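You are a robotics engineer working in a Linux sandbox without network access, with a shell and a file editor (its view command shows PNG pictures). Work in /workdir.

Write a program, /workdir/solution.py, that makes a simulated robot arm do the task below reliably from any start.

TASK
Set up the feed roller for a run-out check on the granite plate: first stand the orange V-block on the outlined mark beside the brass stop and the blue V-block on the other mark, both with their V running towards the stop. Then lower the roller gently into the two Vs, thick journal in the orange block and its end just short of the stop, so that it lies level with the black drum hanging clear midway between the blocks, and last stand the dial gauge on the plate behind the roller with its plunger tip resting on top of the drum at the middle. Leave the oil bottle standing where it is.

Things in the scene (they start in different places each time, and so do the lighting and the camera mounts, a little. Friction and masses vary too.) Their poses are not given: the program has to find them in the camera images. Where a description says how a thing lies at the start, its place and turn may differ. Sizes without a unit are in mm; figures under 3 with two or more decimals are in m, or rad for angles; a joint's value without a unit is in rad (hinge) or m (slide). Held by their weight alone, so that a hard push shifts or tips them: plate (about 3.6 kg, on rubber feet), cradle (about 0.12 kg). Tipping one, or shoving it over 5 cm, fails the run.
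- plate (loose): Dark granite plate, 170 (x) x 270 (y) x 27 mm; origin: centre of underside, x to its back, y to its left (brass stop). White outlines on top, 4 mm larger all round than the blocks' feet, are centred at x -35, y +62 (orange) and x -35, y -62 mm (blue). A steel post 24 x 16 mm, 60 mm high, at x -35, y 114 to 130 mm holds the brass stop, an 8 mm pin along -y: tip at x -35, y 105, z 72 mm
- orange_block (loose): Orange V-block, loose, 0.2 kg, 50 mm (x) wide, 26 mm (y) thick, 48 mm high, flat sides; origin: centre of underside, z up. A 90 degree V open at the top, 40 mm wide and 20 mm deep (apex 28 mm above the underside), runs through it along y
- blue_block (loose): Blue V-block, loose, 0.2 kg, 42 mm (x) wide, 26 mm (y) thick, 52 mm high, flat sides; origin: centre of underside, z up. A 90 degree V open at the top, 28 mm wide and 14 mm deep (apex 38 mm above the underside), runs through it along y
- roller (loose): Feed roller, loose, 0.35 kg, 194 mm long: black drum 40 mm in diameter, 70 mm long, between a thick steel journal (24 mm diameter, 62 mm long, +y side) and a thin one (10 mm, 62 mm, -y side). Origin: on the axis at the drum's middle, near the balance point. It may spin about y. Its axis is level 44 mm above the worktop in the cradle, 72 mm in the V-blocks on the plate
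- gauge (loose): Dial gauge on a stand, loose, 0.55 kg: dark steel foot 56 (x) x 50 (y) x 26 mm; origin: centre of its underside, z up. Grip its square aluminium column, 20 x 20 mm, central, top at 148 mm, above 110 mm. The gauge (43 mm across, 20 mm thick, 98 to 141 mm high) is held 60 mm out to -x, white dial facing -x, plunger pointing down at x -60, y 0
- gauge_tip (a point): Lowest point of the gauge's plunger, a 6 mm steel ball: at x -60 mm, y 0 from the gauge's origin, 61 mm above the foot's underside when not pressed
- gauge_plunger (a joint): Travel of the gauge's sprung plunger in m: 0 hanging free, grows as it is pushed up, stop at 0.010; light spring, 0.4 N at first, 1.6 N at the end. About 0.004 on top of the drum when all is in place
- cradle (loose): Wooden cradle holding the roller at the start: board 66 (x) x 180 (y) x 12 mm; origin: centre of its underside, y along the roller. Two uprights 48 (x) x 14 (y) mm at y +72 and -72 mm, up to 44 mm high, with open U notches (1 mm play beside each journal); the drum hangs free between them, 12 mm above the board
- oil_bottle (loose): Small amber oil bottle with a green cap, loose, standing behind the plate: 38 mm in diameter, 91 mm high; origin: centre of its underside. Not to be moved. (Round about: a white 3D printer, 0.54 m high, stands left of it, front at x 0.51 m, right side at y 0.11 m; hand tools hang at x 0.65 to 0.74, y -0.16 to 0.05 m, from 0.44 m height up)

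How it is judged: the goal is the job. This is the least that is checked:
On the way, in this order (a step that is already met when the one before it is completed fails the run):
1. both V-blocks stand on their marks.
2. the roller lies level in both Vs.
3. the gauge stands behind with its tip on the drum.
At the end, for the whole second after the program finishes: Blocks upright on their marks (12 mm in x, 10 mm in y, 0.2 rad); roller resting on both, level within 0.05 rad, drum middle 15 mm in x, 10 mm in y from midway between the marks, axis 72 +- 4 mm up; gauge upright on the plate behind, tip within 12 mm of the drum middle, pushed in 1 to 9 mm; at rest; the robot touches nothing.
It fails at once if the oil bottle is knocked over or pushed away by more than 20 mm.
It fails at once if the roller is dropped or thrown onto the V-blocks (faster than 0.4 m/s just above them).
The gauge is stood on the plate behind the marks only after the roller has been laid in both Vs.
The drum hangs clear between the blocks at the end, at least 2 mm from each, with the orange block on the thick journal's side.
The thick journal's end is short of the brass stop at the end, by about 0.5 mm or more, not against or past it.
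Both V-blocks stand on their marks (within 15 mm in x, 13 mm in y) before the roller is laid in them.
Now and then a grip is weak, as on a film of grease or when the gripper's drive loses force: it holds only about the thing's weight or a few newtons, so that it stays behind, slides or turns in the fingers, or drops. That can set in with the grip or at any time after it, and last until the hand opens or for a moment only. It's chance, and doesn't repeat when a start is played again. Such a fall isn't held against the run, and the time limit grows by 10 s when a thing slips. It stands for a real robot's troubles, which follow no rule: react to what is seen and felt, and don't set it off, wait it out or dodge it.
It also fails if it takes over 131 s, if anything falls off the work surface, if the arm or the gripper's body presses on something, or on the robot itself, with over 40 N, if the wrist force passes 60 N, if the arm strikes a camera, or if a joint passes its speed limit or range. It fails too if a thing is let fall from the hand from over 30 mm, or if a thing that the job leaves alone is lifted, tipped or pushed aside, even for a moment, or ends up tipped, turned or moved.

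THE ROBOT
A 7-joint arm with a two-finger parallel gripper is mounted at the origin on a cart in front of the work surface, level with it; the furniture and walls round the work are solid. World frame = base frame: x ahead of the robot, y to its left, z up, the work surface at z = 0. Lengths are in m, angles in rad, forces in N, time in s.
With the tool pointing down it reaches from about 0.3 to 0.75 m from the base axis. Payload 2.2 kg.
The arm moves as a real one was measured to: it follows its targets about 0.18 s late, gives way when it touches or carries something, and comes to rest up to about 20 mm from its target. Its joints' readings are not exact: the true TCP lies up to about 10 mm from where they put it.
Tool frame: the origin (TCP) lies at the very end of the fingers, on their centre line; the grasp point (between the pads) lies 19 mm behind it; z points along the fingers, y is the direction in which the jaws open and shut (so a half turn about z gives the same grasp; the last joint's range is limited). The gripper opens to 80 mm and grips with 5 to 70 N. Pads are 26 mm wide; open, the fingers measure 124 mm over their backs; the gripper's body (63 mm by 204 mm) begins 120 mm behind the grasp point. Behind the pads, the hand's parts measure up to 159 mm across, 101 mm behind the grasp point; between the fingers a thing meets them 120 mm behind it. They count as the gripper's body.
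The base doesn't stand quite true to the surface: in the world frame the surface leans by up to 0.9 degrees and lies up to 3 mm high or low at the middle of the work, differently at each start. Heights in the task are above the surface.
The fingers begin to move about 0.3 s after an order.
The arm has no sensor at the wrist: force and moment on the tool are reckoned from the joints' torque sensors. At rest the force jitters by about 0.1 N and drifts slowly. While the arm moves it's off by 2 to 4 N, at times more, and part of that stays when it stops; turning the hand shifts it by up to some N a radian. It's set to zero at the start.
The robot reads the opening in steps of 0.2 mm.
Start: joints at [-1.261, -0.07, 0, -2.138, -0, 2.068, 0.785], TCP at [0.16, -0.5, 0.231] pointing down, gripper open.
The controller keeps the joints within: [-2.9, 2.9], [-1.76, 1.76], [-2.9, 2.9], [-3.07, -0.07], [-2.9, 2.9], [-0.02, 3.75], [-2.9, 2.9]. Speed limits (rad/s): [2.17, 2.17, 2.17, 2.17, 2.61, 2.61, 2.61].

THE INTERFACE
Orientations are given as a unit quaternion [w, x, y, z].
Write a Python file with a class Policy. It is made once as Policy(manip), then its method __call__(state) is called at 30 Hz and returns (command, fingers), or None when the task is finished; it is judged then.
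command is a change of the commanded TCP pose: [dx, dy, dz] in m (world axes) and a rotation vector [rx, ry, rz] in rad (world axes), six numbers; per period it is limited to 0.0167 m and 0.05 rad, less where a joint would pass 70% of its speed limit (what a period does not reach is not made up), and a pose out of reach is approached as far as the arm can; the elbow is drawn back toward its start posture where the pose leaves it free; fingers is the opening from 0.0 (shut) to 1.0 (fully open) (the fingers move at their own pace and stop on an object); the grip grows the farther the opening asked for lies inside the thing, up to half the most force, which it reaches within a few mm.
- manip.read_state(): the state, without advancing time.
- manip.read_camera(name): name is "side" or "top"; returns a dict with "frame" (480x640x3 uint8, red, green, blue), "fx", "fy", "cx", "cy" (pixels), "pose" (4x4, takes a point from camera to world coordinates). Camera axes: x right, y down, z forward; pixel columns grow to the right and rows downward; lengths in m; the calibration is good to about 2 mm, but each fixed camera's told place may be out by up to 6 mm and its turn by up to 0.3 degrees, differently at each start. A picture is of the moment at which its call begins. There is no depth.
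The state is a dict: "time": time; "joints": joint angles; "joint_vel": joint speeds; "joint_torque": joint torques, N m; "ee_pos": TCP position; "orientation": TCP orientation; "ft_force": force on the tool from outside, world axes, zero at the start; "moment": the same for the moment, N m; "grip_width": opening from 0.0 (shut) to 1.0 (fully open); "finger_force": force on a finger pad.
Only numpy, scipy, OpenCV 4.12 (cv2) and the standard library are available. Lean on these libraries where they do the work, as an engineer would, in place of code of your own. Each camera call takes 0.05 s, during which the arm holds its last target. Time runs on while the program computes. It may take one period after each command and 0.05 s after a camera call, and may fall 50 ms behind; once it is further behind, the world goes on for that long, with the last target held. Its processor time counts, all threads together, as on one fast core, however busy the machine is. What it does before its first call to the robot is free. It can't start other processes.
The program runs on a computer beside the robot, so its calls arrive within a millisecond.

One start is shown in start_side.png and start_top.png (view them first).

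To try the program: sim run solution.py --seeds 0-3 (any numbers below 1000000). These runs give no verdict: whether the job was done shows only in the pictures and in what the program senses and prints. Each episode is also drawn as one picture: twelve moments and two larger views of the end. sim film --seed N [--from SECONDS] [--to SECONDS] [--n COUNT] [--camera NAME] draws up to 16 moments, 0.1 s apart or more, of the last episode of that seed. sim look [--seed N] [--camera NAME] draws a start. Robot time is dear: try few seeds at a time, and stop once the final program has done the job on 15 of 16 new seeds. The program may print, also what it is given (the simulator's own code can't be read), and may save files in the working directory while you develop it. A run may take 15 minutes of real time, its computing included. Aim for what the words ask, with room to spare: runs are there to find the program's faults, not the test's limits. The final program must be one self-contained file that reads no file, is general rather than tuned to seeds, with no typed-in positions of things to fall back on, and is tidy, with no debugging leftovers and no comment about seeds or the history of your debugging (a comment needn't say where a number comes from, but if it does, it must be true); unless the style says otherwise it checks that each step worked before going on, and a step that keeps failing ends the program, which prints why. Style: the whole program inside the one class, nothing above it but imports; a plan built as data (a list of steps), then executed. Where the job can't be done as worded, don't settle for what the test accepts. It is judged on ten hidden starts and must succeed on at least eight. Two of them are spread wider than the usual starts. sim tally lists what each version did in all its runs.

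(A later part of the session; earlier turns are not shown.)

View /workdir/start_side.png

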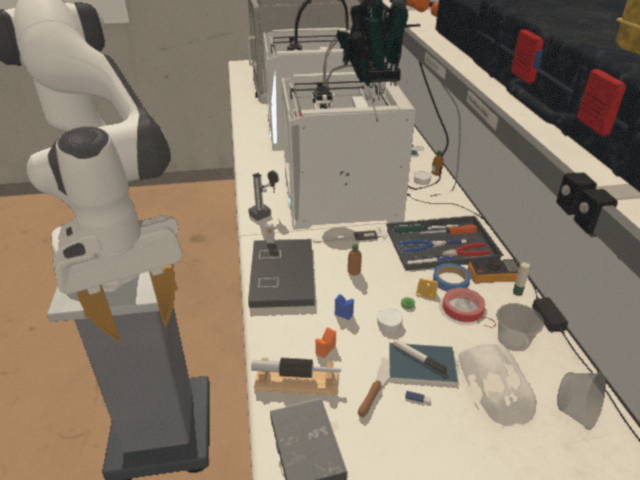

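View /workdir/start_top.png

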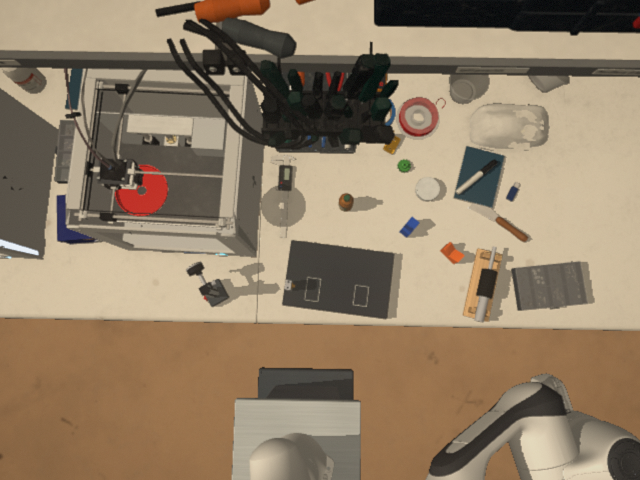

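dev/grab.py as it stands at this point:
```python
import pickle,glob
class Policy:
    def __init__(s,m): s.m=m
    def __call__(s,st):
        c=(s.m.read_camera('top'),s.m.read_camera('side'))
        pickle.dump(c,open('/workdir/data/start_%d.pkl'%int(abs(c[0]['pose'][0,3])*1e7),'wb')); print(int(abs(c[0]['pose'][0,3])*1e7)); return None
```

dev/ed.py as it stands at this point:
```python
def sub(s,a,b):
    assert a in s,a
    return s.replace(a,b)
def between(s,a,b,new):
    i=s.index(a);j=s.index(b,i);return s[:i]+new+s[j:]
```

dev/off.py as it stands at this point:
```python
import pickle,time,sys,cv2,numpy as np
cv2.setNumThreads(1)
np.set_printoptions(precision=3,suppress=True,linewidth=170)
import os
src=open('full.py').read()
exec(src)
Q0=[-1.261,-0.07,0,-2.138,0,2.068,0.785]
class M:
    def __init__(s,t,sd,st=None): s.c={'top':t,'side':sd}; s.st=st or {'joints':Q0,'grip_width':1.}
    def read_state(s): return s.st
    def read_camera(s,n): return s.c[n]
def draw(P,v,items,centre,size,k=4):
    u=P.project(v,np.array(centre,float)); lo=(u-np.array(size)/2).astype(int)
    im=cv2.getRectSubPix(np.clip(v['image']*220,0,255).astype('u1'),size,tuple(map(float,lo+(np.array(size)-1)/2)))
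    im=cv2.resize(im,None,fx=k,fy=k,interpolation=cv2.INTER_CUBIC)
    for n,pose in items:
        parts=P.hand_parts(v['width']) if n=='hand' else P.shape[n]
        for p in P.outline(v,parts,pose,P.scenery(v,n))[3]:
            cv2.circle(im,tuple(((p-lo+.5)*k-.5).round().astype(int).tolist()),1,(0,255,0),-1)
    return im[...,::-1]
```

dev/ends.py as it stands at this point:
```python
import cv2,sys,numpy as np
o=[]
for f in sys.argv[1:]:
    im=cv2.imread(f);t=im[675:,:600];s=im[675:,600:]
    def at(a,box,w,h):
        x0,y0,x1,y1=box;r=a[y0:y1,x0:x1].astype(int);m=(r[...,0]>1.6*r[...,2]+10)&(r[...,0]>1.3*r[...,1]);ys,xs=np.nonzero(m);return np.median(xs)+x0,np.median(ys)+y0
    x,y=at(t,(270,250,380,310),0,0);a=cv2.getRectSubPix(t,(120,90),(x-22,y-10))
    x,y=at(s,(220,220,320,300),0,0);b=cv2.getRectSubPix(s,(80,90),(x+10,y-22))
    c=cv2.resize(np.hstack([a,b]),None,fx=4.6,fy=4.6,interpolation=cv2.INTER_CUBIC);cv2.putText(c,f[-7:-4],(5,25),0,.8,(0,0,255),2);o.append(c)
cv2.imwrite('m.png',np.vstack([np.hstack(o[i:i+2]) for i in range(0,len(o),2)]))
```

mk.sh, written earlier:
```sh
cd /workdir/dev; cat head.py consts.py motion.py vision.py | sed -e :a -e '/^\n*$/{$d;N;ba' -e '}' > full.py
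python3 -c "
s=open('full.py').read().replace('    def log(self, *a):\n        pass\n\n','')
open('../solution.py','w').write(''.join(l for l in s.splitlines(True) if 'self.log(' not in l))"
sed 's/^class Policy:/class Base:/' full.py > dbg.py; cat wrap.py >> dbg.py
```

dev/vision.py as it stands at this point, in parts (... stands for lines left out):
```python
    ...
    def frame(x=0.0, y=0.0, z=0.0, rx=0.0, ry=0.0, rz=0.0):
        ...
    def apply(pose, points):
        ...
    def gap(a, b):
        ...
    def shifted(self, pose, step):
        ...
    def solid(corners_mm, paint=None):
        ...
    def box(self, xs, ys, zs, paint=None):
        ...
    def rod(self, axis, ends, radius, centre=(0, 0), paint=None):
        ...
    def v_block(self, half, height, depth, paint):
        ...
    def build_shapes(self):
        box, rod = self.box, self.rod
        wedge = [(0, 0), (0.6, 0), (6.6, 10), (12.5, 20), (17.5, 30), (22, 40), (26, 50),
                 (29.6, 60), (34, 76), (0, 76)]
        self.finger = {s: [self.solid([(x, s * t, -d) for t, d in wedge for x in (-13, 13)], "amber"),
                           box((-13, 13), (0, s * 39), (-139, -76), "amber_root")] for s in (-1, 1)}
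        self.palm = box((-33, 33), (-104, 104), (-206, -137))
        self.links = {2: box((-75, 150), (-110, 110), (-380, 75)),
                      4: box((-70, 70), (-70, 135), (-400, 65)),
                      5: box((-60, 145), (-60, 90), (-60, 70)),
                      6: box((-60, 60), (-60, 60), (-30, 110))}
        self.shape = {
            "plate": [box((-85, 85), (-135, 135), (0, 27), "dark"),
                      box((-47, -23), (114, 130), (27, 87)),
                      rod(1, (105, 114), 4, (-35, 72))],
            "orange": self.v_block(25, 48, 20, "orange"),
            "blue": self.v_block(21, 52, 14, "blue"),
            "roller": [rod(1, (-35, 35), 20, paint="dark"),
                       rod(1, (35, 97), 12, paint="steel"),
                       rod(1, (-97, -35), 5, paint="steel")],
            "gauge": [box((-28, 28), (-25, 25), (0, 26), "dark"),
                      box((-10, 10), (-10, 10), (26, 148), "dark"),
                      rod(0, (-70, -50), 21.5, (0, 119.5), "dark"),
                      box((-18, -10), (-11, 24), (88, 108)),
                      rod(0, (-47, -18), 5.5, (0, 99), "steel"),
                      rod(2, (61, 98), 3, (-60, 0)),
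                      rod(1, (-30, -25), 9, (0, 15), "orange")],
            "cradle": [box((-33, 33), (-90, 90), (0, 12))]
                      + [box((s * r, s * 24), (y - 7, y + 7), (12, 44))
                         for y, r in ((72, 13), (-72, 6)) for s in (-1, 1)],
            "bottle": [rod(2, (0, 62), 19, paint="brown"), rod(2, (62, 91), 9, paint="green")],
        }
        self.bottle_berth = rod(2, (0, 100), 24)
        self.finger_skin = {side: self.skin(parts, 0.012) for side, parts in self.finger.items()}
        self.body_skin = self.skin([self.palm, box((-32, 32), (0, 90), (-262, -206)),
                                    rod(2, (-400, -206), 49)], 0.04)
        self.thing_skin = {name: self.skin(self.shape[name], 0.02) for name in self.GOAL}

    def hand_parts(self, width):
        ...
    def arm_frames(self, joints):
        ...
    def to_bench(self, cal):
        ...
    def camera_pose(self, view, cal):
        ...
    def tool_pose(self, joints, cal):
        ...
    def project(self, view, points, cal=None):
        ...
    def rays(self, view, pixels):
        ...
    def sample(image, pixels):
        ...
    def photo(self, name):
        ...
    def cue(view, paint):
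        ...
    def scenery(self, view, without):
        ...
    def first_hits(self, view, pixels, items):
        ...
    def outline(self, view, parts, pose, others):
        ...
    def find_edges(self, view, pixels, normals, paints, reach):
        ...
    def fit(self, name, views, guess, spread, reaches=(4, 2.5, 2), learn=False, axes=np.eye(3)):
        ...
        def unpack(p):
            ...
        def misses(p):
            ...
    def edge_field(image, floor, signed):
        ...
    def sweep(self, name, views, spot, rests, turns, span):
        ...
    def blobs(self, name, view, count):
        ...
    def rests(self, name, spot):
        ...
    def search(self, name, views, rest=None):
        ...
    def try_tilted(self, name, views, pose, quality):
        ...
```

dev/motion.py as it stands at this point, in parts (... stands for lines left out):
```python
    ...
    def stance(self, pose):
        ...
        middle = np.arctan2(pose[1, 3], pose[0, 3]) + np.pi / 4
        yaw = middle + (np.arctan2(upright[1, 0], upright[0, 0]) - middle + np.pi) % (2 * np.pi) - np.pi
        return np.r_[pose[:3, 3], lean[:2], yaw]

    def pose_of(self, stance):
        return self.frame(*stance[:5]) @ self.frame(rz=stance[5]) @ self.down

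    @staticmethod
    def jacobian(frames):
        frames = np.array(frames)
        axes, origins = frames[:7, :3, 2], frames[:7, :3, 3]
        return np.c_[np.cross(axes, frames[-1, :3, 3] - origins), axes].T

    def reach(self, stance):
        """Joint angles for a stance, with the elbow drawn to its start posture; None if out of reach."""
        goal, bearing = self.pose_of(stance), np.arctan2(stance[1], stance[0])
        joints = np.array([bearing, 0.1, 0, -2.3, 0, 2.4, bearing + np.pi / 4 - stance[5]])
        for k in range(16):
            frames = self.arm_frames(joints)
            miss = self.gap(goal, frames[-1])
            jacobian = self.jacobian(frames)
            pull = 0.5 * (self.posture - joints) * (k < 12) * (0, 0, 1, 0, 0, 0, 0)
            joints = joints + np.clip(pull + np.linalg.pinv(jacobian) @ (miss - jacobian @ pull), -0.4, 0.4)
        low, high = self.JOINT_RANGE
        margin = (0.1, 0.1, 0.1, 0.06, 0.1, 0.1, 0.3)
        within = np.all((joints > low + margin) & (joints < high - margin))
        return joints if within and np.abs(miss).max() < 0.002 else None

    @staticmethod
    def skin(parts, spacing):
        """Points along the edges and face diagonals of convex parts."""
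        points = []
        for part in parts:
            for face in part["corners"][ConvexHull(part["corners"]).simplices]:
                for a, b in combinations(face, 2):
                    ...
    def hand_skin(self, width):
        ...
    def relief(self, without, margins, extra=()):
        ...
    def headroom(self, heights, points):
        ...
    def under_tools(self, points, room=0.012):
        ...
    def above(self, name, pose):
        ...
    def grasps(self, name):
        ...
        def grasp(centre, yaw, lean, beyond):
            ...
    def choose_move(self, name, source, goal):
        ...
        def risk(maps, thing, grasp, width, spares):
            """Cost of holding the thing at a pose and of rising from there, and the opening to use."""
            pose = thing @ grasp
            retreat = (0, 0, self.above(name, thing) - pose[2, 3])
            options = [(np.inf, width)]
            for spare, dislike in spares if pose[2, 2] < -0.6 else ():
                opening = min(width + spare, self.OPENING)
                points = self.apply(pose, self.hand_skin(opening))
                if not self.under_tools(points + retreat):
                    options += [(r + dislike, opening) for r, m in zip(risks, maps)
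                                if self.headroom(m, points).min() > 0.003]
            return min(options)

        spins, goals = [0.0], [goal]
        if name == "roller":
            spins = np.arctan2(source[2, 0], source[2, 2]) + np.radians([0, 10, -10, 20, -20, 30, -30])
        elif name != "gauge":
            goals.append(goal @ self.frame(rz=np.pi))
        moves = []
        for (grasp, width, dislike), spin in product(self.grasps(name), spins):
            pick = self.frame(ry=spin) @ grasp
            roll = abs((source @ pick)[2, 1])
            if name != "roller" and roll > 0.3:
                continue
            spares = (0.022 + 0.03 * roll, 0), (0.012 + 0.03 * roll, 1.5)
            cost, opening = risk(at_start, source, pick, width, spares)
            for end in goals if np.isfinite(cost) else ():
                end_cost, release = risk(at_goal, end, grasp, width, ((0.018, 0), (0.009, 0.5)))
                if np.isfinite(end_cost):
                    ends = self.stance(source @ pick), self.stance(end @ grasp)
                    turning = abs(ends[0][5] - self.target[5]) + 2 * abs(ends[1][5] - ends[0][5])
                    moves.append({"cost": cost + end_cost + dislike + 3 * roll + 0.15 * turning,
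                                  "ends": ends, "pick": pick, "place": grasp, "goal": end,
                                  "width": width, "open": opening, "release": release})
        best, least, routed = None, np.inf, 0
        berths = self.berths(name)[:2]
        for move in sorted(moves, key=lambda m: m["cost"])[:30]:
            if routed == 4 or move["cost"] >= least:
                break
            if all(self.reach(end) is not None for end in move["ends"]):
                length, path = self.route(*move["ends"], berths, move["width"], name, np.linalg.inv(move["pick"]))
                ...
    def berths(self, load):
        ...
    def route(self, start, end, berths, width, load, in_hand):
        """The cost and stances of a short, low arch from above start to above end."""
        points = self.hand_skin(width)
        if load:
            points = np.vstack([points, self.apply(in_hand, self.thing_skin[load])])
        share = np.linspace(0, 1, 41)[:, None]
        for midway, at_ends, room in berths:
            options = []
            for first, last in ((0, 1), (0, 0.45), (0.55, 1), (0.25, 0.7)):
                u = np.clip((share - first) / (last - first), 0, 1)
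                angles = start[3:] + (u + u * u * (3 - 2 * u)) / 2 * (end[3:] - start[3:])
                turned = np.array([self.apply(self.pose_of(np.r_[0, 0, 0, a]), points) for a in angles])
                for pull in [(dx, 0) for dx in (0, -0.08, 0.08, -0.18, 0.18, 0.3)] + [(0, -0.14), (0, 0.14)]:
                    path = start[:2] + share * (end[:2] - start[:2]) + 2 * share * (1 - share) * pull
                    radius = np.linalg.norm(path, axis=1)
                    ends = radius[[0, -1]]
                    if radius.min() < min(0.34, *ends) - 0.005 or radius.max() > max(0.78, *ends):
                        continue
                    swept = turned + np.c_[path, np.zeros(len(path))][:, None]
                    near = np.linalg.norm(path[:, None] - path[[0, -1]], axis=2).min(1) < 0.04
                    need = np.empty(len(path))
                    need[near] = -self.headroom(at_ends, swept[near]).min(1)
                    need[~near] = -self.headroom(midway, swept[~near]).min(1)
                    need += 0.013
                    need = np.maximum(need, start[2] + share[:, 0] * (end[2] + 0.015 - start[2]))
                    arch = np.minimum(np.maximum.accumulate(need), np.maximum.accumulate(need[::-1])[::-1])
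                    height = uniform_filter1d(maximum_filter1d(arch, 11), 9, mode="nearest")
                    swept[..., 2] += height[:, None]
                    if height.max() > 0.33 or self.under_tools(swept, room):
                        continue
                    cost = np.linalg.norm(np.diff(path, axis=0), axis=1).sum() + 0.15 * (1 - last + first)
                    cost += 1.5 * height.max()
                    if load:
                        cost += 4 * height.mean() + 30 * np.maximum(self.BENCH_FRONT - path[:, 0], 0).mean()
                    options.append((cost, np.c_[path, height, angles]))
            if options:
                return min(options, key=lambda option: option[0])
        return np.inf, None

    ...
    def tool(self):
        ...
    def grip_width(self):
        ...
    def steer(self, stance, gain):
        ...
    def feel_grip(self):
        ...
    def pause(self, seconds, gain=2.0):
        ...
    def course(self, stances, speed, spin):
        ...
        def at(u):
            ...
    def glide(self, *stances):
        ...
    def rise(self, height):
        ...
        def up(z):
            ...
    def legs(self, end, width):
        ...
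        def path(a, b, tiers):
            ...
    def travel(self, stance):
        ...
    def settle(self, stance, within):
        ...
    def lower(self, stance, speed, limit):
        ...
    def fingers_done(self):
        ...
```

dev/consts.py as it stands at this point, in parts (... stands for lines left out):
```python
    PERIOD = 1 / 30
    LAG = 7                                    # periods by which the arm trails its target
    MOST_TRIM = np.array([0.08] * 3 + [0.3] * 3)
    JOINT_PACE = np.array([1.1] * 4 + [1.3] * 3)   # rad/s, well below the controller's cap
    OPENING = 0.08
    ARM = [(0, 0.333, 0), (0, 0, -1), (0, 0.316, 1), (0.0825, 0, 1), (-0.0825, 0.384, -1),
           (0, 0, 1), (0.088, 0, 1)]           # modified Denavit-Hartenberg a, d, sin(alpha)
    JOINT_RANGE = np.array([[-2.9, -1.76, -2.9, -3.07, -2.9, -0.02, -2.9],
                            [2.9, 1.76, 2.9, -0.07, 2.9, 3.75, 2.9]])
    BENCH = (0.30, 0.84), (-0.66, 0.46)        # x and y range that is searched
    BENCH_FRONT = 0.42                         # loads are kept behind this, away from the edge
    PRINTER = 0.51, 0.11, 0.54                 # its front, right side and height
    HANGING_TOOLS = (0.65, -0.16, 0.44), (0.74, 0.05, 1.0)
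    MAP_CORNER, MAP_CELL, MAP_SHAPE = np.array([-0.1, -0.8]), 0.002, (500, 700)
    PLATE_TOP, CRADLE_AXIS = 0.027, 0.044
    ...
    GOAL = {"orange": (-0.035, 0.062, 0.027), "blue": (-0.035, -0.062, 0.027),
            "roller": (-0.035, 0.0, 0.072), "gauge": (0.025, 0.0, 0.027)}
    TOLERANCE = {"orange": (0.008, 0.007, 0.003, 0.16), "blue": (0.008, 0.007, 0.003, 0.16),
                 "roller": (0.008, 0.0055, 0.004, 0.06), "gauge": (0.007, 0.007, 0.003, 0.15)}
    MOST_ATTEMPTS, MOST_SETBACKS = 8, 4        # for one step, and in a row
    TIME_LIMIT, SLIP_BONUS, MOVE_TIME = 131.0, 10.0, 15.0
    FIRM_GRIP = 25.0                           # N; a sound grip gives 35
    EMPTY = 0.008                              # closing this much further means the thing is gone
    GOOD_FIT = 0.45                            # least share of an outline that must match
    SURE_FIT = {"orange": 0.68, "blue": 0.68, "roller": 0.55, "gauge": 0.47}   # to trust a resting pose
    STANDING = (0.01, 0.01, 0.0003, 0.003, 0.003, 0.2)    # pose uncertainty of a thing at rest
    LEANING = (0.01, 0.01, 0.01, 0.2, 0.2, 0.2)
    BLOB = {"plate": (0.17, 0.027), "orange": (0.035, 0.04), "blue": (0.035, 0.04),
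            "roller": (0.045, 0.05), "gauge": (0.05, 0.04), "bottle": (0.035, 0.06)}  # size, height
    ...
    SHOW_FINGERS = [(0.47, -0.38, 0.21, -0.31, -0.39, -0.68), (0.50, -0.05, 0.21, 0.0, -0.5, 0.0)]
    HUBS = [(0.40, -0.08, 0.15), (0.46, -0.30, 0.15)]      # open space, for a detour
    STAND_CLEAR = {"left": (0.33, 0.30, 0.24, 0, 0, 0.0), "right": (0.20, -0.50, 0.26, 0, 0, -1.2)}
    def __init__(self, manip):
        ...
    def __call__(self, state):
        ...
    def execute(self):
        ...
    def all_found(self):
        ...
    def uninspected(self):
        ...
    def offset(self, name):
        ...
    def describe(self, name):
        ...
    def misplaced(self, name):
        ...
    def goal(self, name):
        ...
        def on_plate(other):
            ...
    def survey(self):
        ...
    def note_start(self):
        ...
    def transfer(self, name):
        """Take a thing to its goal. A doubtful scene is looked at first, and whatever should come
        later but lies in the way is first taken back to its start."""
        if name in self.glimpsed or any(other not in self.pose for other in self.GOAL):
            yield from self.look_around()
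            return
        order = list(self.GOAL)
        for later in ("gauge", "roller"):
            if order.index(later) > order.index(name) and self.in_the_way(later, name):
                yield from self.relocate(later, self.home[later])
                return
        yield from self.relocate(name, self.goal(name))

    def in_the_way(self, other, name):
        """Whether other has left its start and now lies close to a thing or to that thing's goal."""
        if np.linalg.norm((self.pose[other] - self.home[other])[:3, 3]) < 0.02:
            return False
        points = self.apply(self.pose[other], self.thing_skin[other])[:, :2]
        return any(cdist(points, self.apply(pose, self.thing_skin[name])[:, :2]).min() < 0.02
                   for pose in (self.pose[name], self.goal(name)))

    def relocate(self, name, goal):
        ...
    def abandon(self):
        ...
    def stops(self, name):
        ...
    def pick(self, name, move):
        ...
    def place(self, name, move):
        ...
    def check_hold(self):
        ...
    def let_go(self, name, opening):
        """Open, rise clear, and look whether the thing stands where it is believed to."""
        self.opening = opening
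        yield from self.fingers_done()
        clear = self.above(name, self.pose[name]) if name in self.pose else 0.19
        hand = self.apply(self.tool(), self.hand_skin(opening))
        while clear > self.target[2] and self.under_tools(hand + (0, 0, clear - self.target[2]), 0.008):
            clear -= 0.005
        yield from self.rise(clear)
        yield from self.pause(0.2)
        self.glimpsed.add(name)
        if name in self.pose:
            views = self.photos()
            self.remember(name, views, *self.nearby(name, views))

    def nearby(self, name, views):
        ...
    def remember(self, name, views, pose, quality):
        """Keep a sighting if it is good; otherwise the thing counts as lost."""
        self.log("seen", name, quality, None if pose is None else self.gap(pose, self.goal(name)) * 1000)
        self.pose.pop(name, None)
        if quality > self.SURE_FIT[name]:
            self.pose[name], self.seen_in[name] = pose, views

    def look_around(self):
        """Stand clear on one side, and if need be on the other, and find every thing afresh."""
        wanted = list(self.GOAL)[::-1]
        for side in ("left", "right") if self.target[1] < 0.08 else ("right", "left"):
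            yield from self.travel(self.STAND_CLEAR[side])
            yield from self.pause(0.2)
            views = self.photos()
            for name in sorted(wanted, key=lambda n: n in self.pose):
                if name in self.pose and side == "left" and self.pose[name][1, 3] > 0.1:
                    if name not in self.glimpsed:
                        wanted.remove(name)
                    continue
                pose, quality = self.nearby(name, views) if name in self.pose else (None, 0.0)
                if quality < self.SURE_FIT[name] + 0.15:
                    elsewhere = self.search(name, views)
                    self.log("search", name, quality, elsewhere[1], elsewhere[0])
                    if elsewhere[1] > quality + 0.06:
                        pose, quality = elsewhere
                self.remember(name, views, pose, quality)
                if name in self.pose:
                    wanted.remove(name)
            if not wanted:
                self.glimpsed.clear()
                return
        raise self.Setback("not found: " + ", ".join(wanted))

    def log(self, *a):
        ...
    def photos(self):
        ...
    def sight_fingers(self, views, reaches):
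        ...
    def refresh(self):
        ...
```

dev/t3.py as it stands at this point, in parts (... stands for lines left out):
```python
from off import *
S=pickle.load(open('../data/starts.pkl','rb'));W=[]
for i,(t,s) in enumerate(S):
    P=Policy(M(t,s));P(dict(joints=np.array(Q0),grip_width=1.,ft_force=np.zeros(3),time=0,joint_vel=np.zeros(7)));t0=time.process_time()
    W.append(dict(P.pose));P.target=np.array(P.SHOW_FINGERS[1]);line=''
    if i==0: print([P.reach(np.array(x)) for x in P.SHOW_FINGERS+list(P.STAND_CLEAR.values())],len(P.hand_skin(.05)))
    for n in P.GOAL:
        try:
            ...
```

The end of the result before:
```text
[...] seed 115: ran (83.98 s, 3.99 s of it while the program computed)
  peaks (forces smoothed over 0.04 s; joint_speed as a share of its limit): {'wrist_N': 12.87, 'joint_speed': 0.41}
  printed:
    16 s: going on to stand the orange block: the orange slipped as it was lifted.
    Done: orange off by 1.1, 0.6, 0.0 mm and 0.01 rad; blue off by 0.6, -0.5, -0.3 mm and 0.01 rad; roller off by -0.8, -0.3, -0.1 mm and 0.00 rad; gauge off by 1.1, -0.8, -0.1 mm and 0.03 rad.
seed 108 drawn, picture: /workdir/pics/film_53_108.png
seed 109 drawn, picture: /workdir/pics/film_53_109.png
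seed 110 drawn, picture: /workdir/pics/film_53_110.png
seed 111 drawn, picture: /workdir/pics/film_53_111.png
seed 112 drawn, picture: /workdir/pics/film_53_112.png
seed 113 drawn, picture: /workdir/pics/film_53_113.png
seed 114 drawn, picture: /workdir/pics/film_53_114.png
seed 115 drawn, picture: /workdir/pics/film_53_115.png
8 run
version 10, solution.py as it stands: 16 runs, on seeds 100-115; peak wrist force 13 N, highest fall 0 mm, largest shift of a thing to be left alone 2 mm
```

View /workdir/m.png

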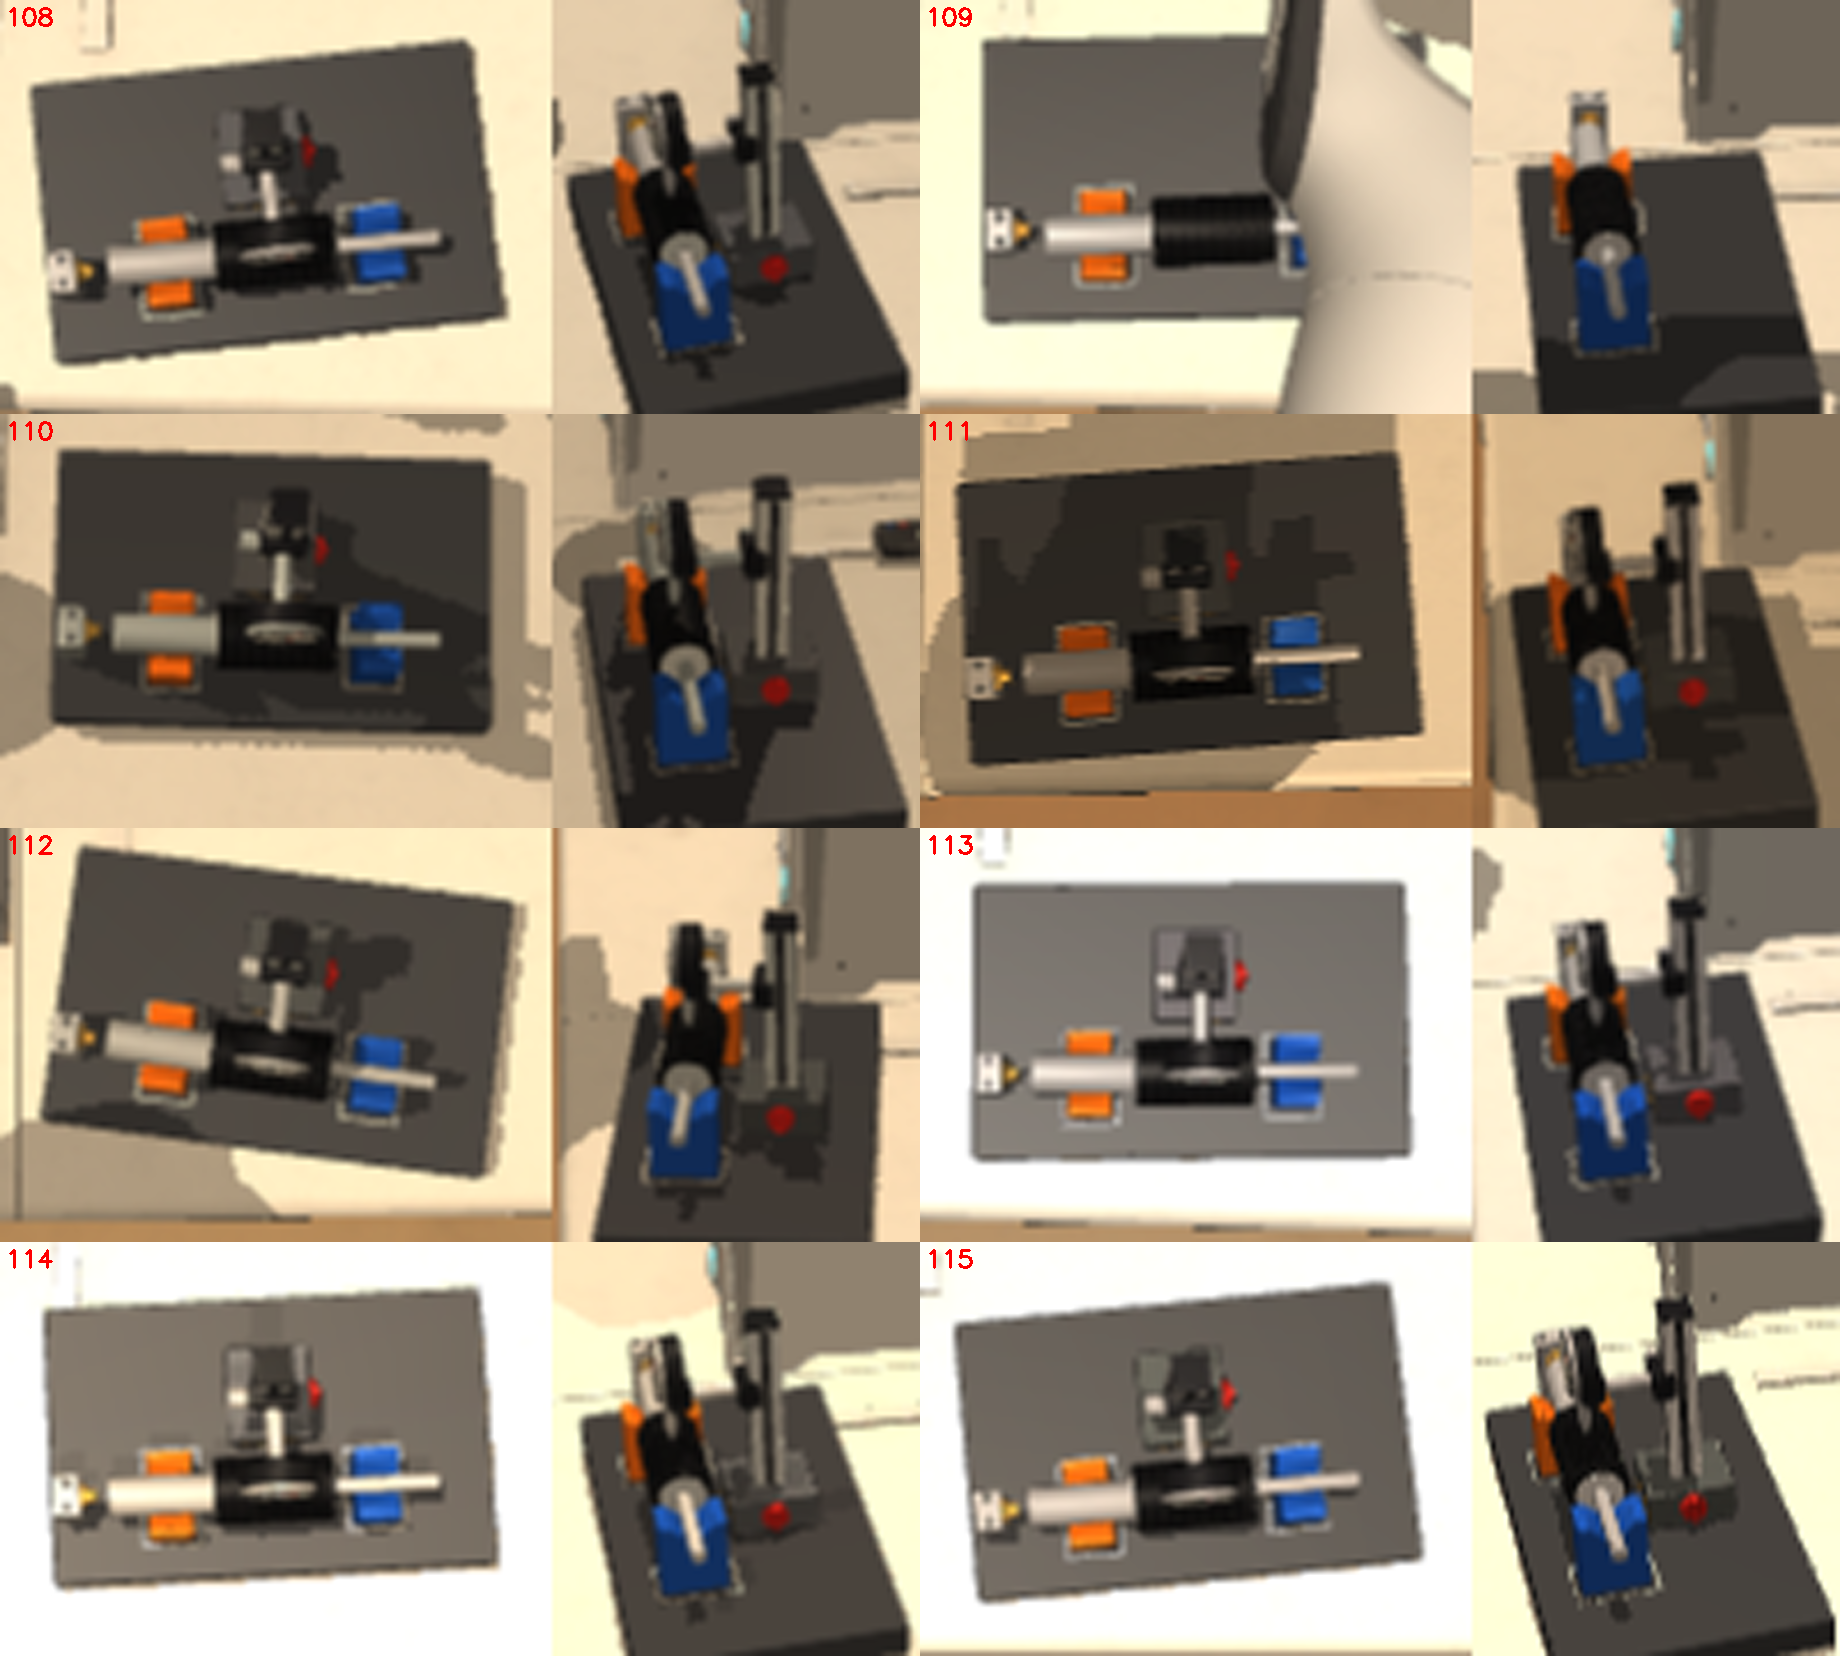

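```bash
cd /workdir; sim run dev/grab.py --seeds 109-109 | head -5; python3 -c "
import cv2;im=cv2.imread('pics/film_53_109.png');cv2.imwrite('m.png',cv2.resize(im[675:],None,fx=1.5,fy=1.5))"
```

View /workdir/m.png

```text
seed 109: ran (1.4 s)
  peaks (forces smoothed over 0.04 s; joint_speed as a share of its limit): {'wrist_N': 0.05, 'joint_speed': 0.0}
  printed:
    3255983
1 run
```

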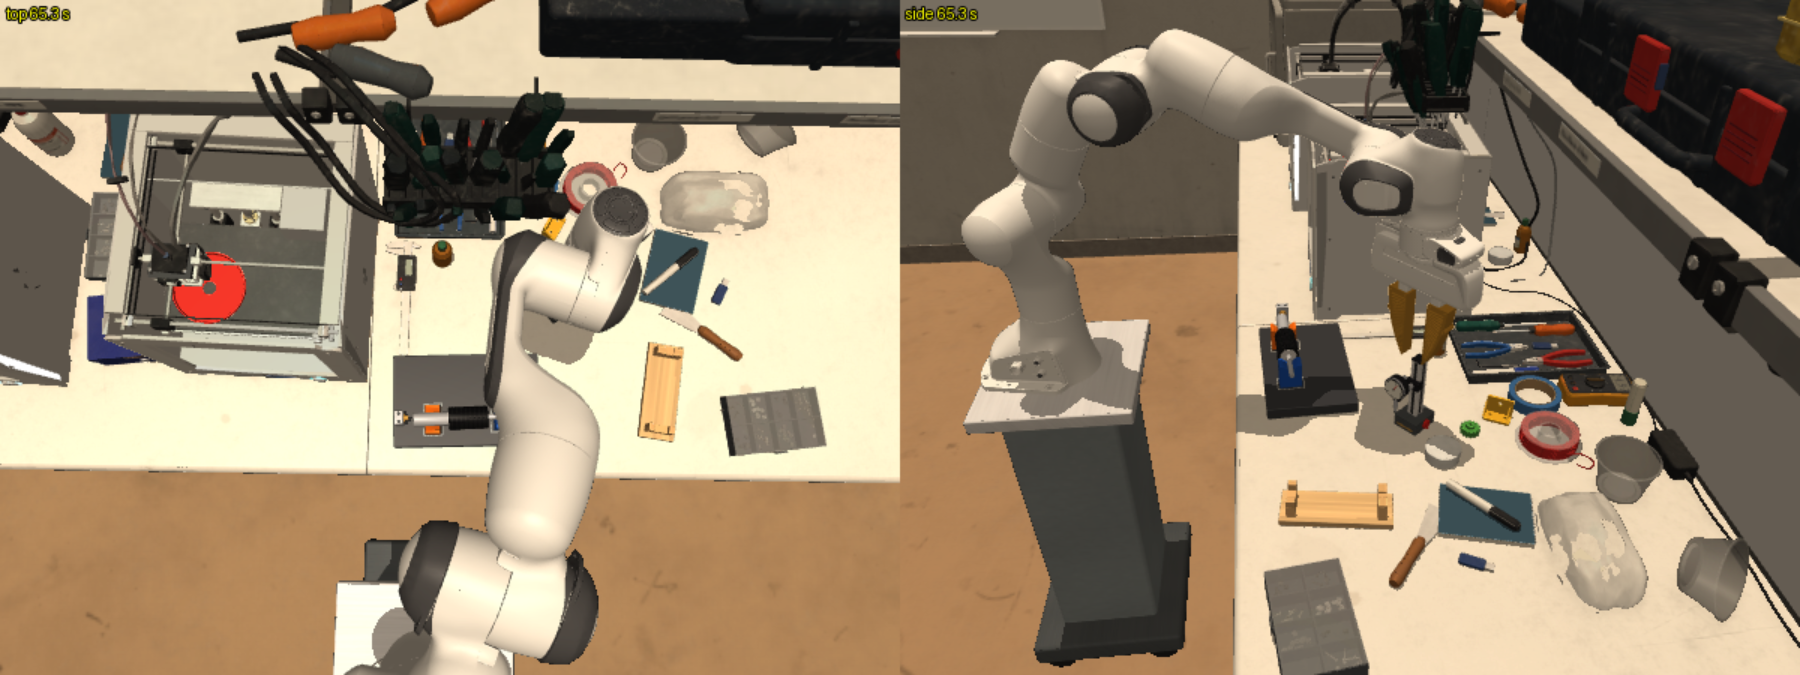

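```bash
cd /workdir/dev; python3 - <<'E'
from ed import *
s=open('vision.py').read()
s=sub(s,"        self.thing_skin =",'''        self.link_skin = {4: self.skin([rod(1, (-50, 132), 56), box((-50, 50), (30, 120), (-260, 0))], 0.03),
                          5: self.skin([rod(2, (-50, 58), 54), rod(1, (-50, 84), 47, (88, 0))], 0.03)}
        self.thing_skin =''')
open('vision.py','w').write(s)
s=open('motion.py').read()
s=between(s,"    def reach(","    @staticmethod\n    def skin",'''    def solve(self, stance, joints=None):
        """Joint angles for a stance, with the elbow drawn to its start posture, and the error left."""
        goal, bearing = self.pose_of(stance), np.arctan2(stance[1], stance[0])
        rounds = 16 if joints is None else 4
        if joints is None:
            joints = np.array([bearing, 0.1, 0, -2.3, 0, 2.4, bearing + np.pi / 4 - stance[5]])
        for k in range(rounds):
            frames = self.arm_frames(joints)
            miss, jacobian = self.gap(goal, frames[-1]), self.jacobian(frames)
            pull = 0.5 * (self.posture - joints) * (k < rounds - 3) * (0, 0, 1, 0, 0, 0, 0)
            joints = joints + np.clip(pull + np.linalg.pinv(jacobian) @ (miss - jacobian @ pull), -0.4, 0.4)
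        return joints, np.abs(miss).max()

    def reachable(self, stance):
        joints, miss = self.solve(stance)
        low, high = self.JOINT_RANGE
        margin = (0.1, 0.1, 0.1, 0.06, 0.1, 0.1, 0.3)
        return miss < 0.002 and np.all((joints > low + margin) & (joints < high - margin))

    def arm_clear(self, stances, room):
        """Whether wrist and forearm stay clear of the printer and the hanging tools at all the stances."""
        front, right, top = self.PRINTER
        joints = None
        for stance in stances:
            joints, _ = self.solve(stance, joints)
            frames = self.arm_frames(joints)
            points = np.vstack([self.apply(frames[i], skin) for i, skin in self.link_skin.items()])
            x, y, z = points.T
            if self.under_tools(points, room) or np.any(
                    (x > front - room / 2) & (y > right - room / 2) & (z < top + room)):
                return False
        return True

''')
s=sub(s,'''            if all(self.reach(end) is not None for end in move["ends"]):
''','''            retreats = [[end, np.r_[end[:2], self.above(name, pose), end[3:]]]
                        for end, pose in zip(move["ends"], (source, goal))]
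            if all(self.reachable(stances[0]) and self.arm_clear(stances, 0.016) for stances in retreats):
''')
s=sub(s,"[:30]:","[:40]:")
s=sub(s,'''            if options:
                return min(options, key=lambda option: option[0])
''','''            for cost, stances in sorted(options, key=lambda option: option[0])[:12]:
                if self.arm_clear(stances[::4], room):
                    return cost, stances
''')
open('motion.py','w').write(s)
s=open('consts.py').read()
s=between(s,"        while clear > self.target[2] and","        yield from self.rise(clear)",'''        while clear > self.target[2]:
            up = np.array([0, 0, clear - self.target[2], 0, 0, 0])
            if not self.under_tools(hand + up[:3], 0.008) and self.arm_clear([self.target + up], 0.008):
                break
            clear -= 0.005
''')
s=between(s,"        order = list(self.GOAL)\n","    def in_the_way",'''        order, first = list(self.GOAL), name
        for later in ("roller", "gauge"):
            if order.index(later) > order.index(first) and any(self.in_the_way(later, n) for n in (name, first)):
                first = later
        yield from self.relocate(first, self.goal(name) if first == name else self.home[first])

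''')
s=between(s,"                pose, quality = self.nearby(name, views) if","                if name in self.pose:\n                    wanted.remove",'''                self.find(name, views)
''')
s=sub(s,"    def look_around(",'''    def find(self, name, views):
        """Locate a thing in clear views: where it is believed to be, or else anywhere."""
        pose, quality = self.nearby(name, views) if name in self.pose else (None, 0.0)
        # Under a roller that lies true a block is mostly hidden, but it must be upright.
        if name in ("orange", "blue") and quality > self.GOOD_FIT and not self.misplaced("roller"):
            self.pose[name], self.seen_in[name] = pose, views
            return
        doubt, lead = (0.15, 0.06) if name == "roller" else (0.05, 0.1)
        if quality < self.SURE_FIT[name] + doubt:
            elsewhere = self.search(name, views)
            self.log("search", name, quality, elsewhere[1], elsewhere[0])
            if elsewhere[1] > quality + lead or quality <= self.SURE_FIT[name] < elsewhere[1]:
                pose, quality = elsewhere
        self.remember(name, views, pose, quality)

    def look_around(''')
open('consts.py','w').write(s)
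E
sh mk.sh; cat > t3.py <<'E'
from off import *
import glob
from multiprocessing import Pool
S=pickle.load(open('../data/starts.pkl','rb'))+[pickle.load(open(f,'rb')) for f in glob.glob('../data/start_*')]
def job(i):
    P=Policy(M(*S[i]));P(dict(joints=np.array(Q0),grip_width=1.,ft_force=np.zeros(3),time=0,joint_vel=np.zeros(7)));t0=time.process_time()
    P.target=np.array(P.SHOW_FINGERS[1]);line=''
    if i==0: print([P.arm_clear([np.array(x)],.02) for x in P.SHOW_FINGERS+list(P.STAND_CLEAR.values())])
    if i==24: g=P.pose['gauge'];print(g[:2,3],[(dx,P.arm_clear([np.r_[g[0,3]-dx,g[1,3],.16,0,0,0]],0)) for dx in (-.01,0,.005,.01,.015,.02,.03)])
    for n in P.GOAL:
        try:
            m=P.choose_move(n,P.pose[n],P.goal(n));a=P.legs(m['ends'][0],m['open']);P.target=m['ends'][0]+[0,0,.02,0,0,0]
            P.held=n;P.in_hand=np.linalg.inv(m['place']);b=P.legs(m['ends'][1],m['width'])
            line+='%s c%.1f w%d lean%2.0f legs%d%d lift%3.0f| '%(n[0],m['cost'],m['width']*1e3,np.degrees(np.linalg.norm(m['ends'][0][3:5])),len(a),len(b),(b[0][:,2].max()-m['ends'][0][2])*1e3)
            P.target=m['ends'][1].copy();P.target[2]=P.above(n,P.goal(n))
        except (TypeError,P.Setback) as e: line+=str(e)+'|'
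        P.held=None;P.pose[n]=P.goal(n)
    P.legs(np.array(P.STAND_CLEAR['left']),.05)
    return '%d %s %.1f'%(i,line,time.process_time()-t0)
print(*Pool(4).map(job,range(len(S))),sep='\n')
E
export OMP_NUM_THREADS=1; python3 t3.py; python3 t9.py
```

```text
[True, True, True, True]
[ 0.666 -0.24 ] [(-0.01, False), (0, False), (0.005, False), (0.01, False), (0.015, False), (0.02, False), (0.03, False)]
0 o c0.3 w50 lean 0 legs11 lift 43| b c0.3 w26 lean 0 legs11 lift 88| r c0.5 w40 lean 0 legs11 lift 69| g c1.0 w20 lean 0 legs11 lift 44|  2.0
1 o c0.3 w50 lean 0 legs11 lift 43| b c0.1 w42 lean 0 legs11 lift 43| r c0.7 w40 lean 0 legs11 lift 69| g c1.2 w20 lean 0 legs11 lift105|  1.8
2 o c0.4 w50 lean 0 legs11 lift 43| b c0.4 w26 lean 0 legs11 lift 43| r c0.4 w40 lean 0 legs11 lift 68| g c1.5 w20 lean 0 legs11 lift105|  1.9
3 o c3.3 w26 lean 0 legs11 lift100| b c0.4 w42 lean 0 legs11 lift 43| r c0.7 w40 lean 0 legs11 lift138| g c0.8 w20 lean 0 legs11 lift 44|  2.0
4 o c3.4 w26 lean 0 legs11 lift100| b c0.3 w26 lean 0 legs11 lift 43| r c1.0 w40 lean10 legs11 lift139| g c1.8 w20 lean 0 legs11 lift 44|  1.9
5 o c0.3 w50 lean 0 legs11 lift 43| b c0.3 w26 lean 0 legs11 lift 43| r c0.5 w40 lean 0 legs11 lift 69| g c4.2 w20 lean30 legs11 lift105|  1.8
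6 o c1.7 w50 lean 0 legs11 lift100| b c0.1 w42 lean 0 legs11 lift 43| r c0.7 w40 lean 0 legs11 lift 69| g c1.7 w20 lean15 legs11 lift105|  1.9
7 o c0.2 w50 lean 0 legs11 lift 43| b c0.2 w42 lean 0 legs11 lift 43| r c0.7 w40 lean 0 legs11 lift 69| g c2.6 w20 lean15 legs11 lift108|  1.9
8 o c0.4 w50 lean 0 legs11 lift 43| b c0.4 w42 lean 0 legs11 lift 43| r c0.7 w40 lean 0 legs11 lift 68| g c2.2 w20 lean15 legs11 lift106|  1.8
9 o c0.4 w50 lean 0 legs11 lift 43| b c0.5 w26 lean 0 legs11 lift 43| r c0.5 w40 lean 0 legs11 lift 69| g c1.5 w20 lean 0 legs11 lift105|  1.9
10 o c0.5 w50 lean 0 legs11 lift 43| b c0.1 w42 lean 0 legs11 lift 43| r c0.7 w40 lean 0 legs11 lift 69| g c1.7 w20 lean15 legs11 lift106|  1.9
11 o c0.4 w50 lean 0 legs11 lift 43| b c0.4 w42 lean 0 legs11 lift100| r c0.7 w40 lean 0 legs11 lift138| g c1.0 w20 lean 0 legs11 lift 44|  1.9
12 o c2.1 w50 lean15 legs11 lift100| b c0.3 w26 lean 0 legs11 lift 43| r c4.5 w40 lean30 legs11 lift142| g c1.1 w20 lean 0 legs11 lift 44|  1.8
13 o c0.3 w50 lean 0 legs11 lift 43| b c0.4 w26 lean 0 legs11 lift 43| r c0.4 w40 lean 0 legs11 lift 68| g c2.3 w20 lean15 legs11 lift107|  2.1
14 o c2.0 w50 lean15 legs11 lift 70| b c0.7 w42 lean 0 legs11 lift100| r c0.6 w40 lean 0 legs11 lift129| g c0.3 w20 lean 0 legs11 lift 44|  1.9
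15 o c0.4 w50 lean 0 legs11 lift 43| b c1.7 w42 lean15 legs11 lift100| r c0.8 w40 lean 0 legs11 lift 69| g c2.2 w20 lean30 legs11 lift 44|  1.9
16 o c0.4 w50 lean 0 legs11 lift 43| b c0.6 w42 lean 0 legs11 lift100| r c0.4 w40 lean 0 legs11 lift 69| g c0.3 w20 lean 0 legs11 lift 44|  1.9
17 o c0.2 w50 lean 0 legs11 lift 78| b c1.4 w26 lean15 legs11 lift 43| r c0.5 w40 lean 0 legs11 lift 68| g c3.6 w20 lean15 legs11 lift105|  2.0
18 o c4.5 w26 lean 0 legs11 lift154| b c0.2 w26 lean 0 legs11 lift100| r c0.4 w40 lean 0 legs11 lift138| g c1.4 w20 lean 0 legs11 lift 44|  1.8
19 o c1.4 w50 lean15 legs11 lift100| b c1.3 w26 lean15 legs11 lift 43| r c0.4 w40 lean 0 legs11 lift 69| g c1.2 w20 lean 0 legs11 lift 57|  1.9
20 o c0.3 w50 lean 0 legs11 lift 43| b c0.3 w42 lean 0 legs11 lift 43| r c0.7 w40 lean 0 legs11 lift 69| g c1.7 w20 lean 0 legs11 lift105|  1.8
21 o c0.2 w50 lean 0 legs11 lift 43| b c1.3 w26 lean15 legs11 lift 43| r c0.5 w40 lean 0 legs11 lift 69| g c2.4 w20 lean 0 legs11 lift105|  1.9
22 o c0.4 w50 lean 0 legs11 lift 43| b c0.7 w42 lean 0 legs11 lift100| r c0.4 w40 lean 0 legs11 lift 68| g c2.0 w20 lean30 legs11 lift 45|  1.8
23 o c0.3 w50 lean 0 legs11 lift 43| b c0.7 w42 lean 0 legs11 lift100| r c0.7 w40 lean 0 legs11 lift132| g c0.3 w20 lean 0 legs11 lift 44|  1.8
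24 o c1.2 w50 lean 0 legs11 lift100| b c0.1 w42 lean 0 legs11 lift 43| r c0.7 w40 lean 0 legs11 lift 69| g c2.1 w20 lean30 legs11 lift 44|  1.7
200
1 gauge tight 14 [0.389 0.275] 101 [ 0.572 -0.126] [0.389 0.275]
10 gauge regrip 0.4s [0.423 0.276] -61 [ 0.573 -0.141] [0.423 0.276]
39 blue regrip 1.4s [ 0.673 -0.26 ] 108 [ 0.505 -0.094] [ 0.624 -0.414]
67 gauge regrip 0.7s [ 0.676 -0.277] -159 [ 0.492 -0.152] [ 0.676 -0.277]
75 orange NONE 2.6s [ 0.671 -0.239] -145 [ 0.462 -0.149] [ 0.675 -0.375]
93 blue regrip 0.7s [ 0.677 -0.292] 113 [ 0.578 -0.094] [ 0.661 -0.368]
101 gauge regrip 1.5s [0.385 0.285] -114 [ 0.572 -0.12 ] [0.385 0.285]
106 gauge regrip 0.6s [ 0.646 -0.389] 141 [ 0.577 -0.164] [ 0.646 -0.389]
116 gauge regrip 1.4s [ 0.667 -0.381] 113 [ 0.573 -0.099] [ 0.667 -0.381]
119 gauge regrip 1.6s [ 0.598 -0.268] 158 [ 0.573 -0.068] [ 0.598 -0.268]
127 gauge regrip 0.4s [0.395 0.245] 152 [ 0.567 -0.126] [0.395 0.245]
134 gauge regrip 1.5s [0.398 0.249] 129 [ 0.575 -0.099] [0.398 0.249]
150 gauge regrip 0.5s [ 0.655 -0.257] 136 [ 0.48  -0.074] [ 0.655 -0.257]
156 gauge regrip 0.6s [0.434 0.283] -112 [ 0.57  -0.067] [0.434 0.283]
158 orange tight 10 [ 0.665 -0.275] 102 [ 0.575 -0.061] [ 0.626 -0.397]
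158 gauge regrip 1.6s [ 0.626 -0.397] -128 [ 0.575 -0.061] [ 0.626 -0.397]
176 gauge regrip 0.3s [0.447 0.262] -47 [ 0.566 -0.149] [0.447 0.262]
178 gauge regrip 0.6s [ 0.661 -0.268] 177 [ 0.544 -0.164] [ 0.661 -0.268]
```

```bash
cd /workdir; sim run dev/dbg.py --seeds 109-110 > log2.txt; grep -v -e route -e ' settle' -e notouch -e ' fingers [01]' log2.txt; python3 dev/ends.py $(grep -o 'pics/film[0-9_]*.png' log2.txt)
```

View /workdir/m.png

```text
seed 109: ran (75.18 s, 3.38 s of it while the program computed)
  peaks (forces smoothed over 0.04 s; joint_speed as a share of its limit): {'wrist_N': 7.77, 'joint_speed': 0.5}
  printed:
    5.9 move orange 1.24 0.05 0.07 0.07 (array([ 0.447,  0.15 ,  0.012, -0.001, -0.001,  0.264]), array([ 0.442, -0.01 ,  0.039, -0.005,  0.   ,  1.603]))
    10.5 grip 48.02 35.0
    11.6 hold 0.88 [-0.076 -0.    -0.506 -0.     0.903 -0.   ] 1 False False
    15.5 hold 0.86 [ 0.031 -0.    -0.733  0.     0.412  0.   ] 1 False False
    19.5 touch 11.09
    22.1 seen orange 0.98 [  -2.85   -1.96    0.05    2.91   16.78 3120.43]
    22.1 move blue 0.07 0.04 0.06 0.06 (array([ 0.478, -0.277,  0.012, -0.001,  0.   ,  1.449]), array([ 0.446, -0.134,  0.039, -0.006,  0.001,  1.603]))
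    26.6 grip 39.98 35.0
    27.7 hold 1.0 [ 0.062  0.    -0.897  0.     0.865  0.   ] 1 False False
    30.3 hold 0.95 [ 0.03  -0.    -0.311 -0.    -0.651  0.   ] 1 False False
    33.1 touch 11.74
    35.7 seen blue 1.0 [  -0.37   -1.35   -0.09    3.93   20.71 3114.86]
    35.7 move roller 0.67 0.04 0.06 0.06 (array([ 0.503, -0.438,  0.025, -0.001, -0.008, -0.166]), array([ 0.442, -0.073,  0.053, -0.007,  0.002, -1.518]))
    42.5 grip 35.87 34.98
    43.6 hold 0.82 [-0.069 -0.     0.635  0.     3.47  -0.   ] 1 False False
    47.6 hold 0.63 [ 0.031 -0.     2.509  0.     4.911 -0.   ] 12 False False
    50.9 touch 13.02
    53.4 seen roller 0.77 [ 0.859 -2.132 -0.05   1.192 -0.11  -6.926]
    53.4 move gauge 2.11 0.02 0.04 0.04 (array([ 0.672, -0.235,  0.122,  0.338, -0.396,  0.711]), array([ 0.51 , -0.072,  0.149,  0.009, -0.522,  0.035]))
    61.1 grip 17.19 35.0
    62.2 hold 0.81 [-0.04 -0.   -0.06  0.    8.48 -0.  ] 1 False False
    65.3 hold 0.75 [-0.749 -0.     1.686  0.     5.476  0.   ] 1 False False
    68.0 touch 13.82
    70.2 seen gauge 0.61 [-0.78 -0.69 -0.07  0.62 -1.02 11.48]
    73.4 seen gauge 0.63 [-0.46 -0.98 -0.05  1.81  0.76 21.47]
    73.4 seen roller 0.88 [ 0.253 -0.731 -0.1    1.315 -0.287 -3.987]
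    Done: orange off by -2.5, -0.3, 0.1 mm and 0.02 rad; blue off by -0.1, -0.1, -0.3 mm and 0.01 rad; roller off by -0.2, -1.7, -0.1 mm and 0.00 rad; gauge off by 0.1, -2.3, -0.1 mm and 0.02 rad.
    id 3255983
seed 110: ran (83.37 s, 3.5 s of it while the program computed)
  peaks (forces smoothed over 0.04 s; joint_speed as a share of its limit): {'wrist_N': 5.98, 'joint_speed': 0.46}
  printed:
    5.8 move orange 0.33 0.05 0.07 0.07 (array([ 0.393, -0.298,  0.012, -0.   , -0.001,  0.954]), array([ 0.524, -0.07 ,  0.039, -0.005, -0.001,  1.571]))
    11.0 grip 47.83 35.0
    12.0 hold 0.86 [ 0.281  0.     0.265 -0.     1.208 -0.   ] 1 False False
    15.5 hold 1.0 [ 0.036 -0.     0.634  0.     0.219  0.   ] 1 False False
    17.5 touch 13.0
    20.1 seen orange 0.93 [  -0.79   -0.77    0.02   -4.39   18.58 3113.34]
    20.1 move blue 0.38 0.04 0.06 0.06 (array([ 0.607, -0.348,  0.012, -0.   , -0.001,  0.723]), array([ 0.524, -0.194,  0.04 , -0.007, -0.002,  1.571]))
    25.3 grip 39.98 35.0
    26.4 hold 0.95 [-0.086 -0.    -0.821  0.     0.077  0.   ] 1 False False
    29.3 hold 0.95 [ 0.079 -0.    -0.766 -0.    -0.587  0.   ] 1 False False
    32.6 touch 10.67
    35.2 seen blue 0.95 [  -0.19   -2.08   -0.18   -4.83   23.42 3102.39]
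    35.2 move roller 0.72 0.04 0.06 0.06 (array([ 0.471, -0.448,  0.024, -0.   ,  0.003,  0.119]), array([ 0.523, -0.133,  0.053, -0.008, -0.002, -1.566]))
    41.2 grip 35.87 35.0
    42.2 hold 0.91 [0.045 0.    0.566 0.    0.458 0.   ] 1 False False
    46.3 hold 0.73 [-0.068  0.     1.744  0.     1.417  0.   ] 1 False False
    49.3 touch 12.31
    51.9 seen roller 0.81 [-0.151 -3.131 -0.119  0.499  0.271  3.588]
    51.9 move gauge 3.45 0.02 0.04 0.04 (array([ 0.428,  0.237,  0.119, -0.155, -0.211,  2.532]), array([ 0.583, -0.131,  0.147,  0.253, -0.002, -1.571]))
    60.6 grip 17.38 35.0
    61.7 hold 0.86 [ 0.126  0.     0.259  0.    -2.265 -0.   ] 1 False False
    71.9 hold 0.68 [-1.719  0.    -1.806  0.    -4.681 -0.   ] 12 False False
    75.4 touch 9.01
    77.7 seen gauge 0.72 [ -1.04  -1.52  -0.12   0.24  -1.11 -16.47]
    81.6 seen gauge 0.67 [-0.954  0.959 -0.21   2.236 -1.866 -3.095]
    81.6 seen roller 0.9 [-0.003 -0.66  -0.296  0.536  0.427  5.299]
    Done: orange off by -0.2, 0.1, -0.2 mm and 0.01 rad; blue off by -0.1, -0.5, -0.6 mm and 0.01 rad; roller off by -0.4, -1.5, -0.3 mm and 0.01 rad; gauge off by -1.1, -1.5, -0.2 mm and 0.00 rad.
    id 3118634
seed 109 drawn, picture: /workdir/pics/film_56_109.png
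seed 110 drawn, picture: /workdir/pics/film_56_110.png
2 run
```

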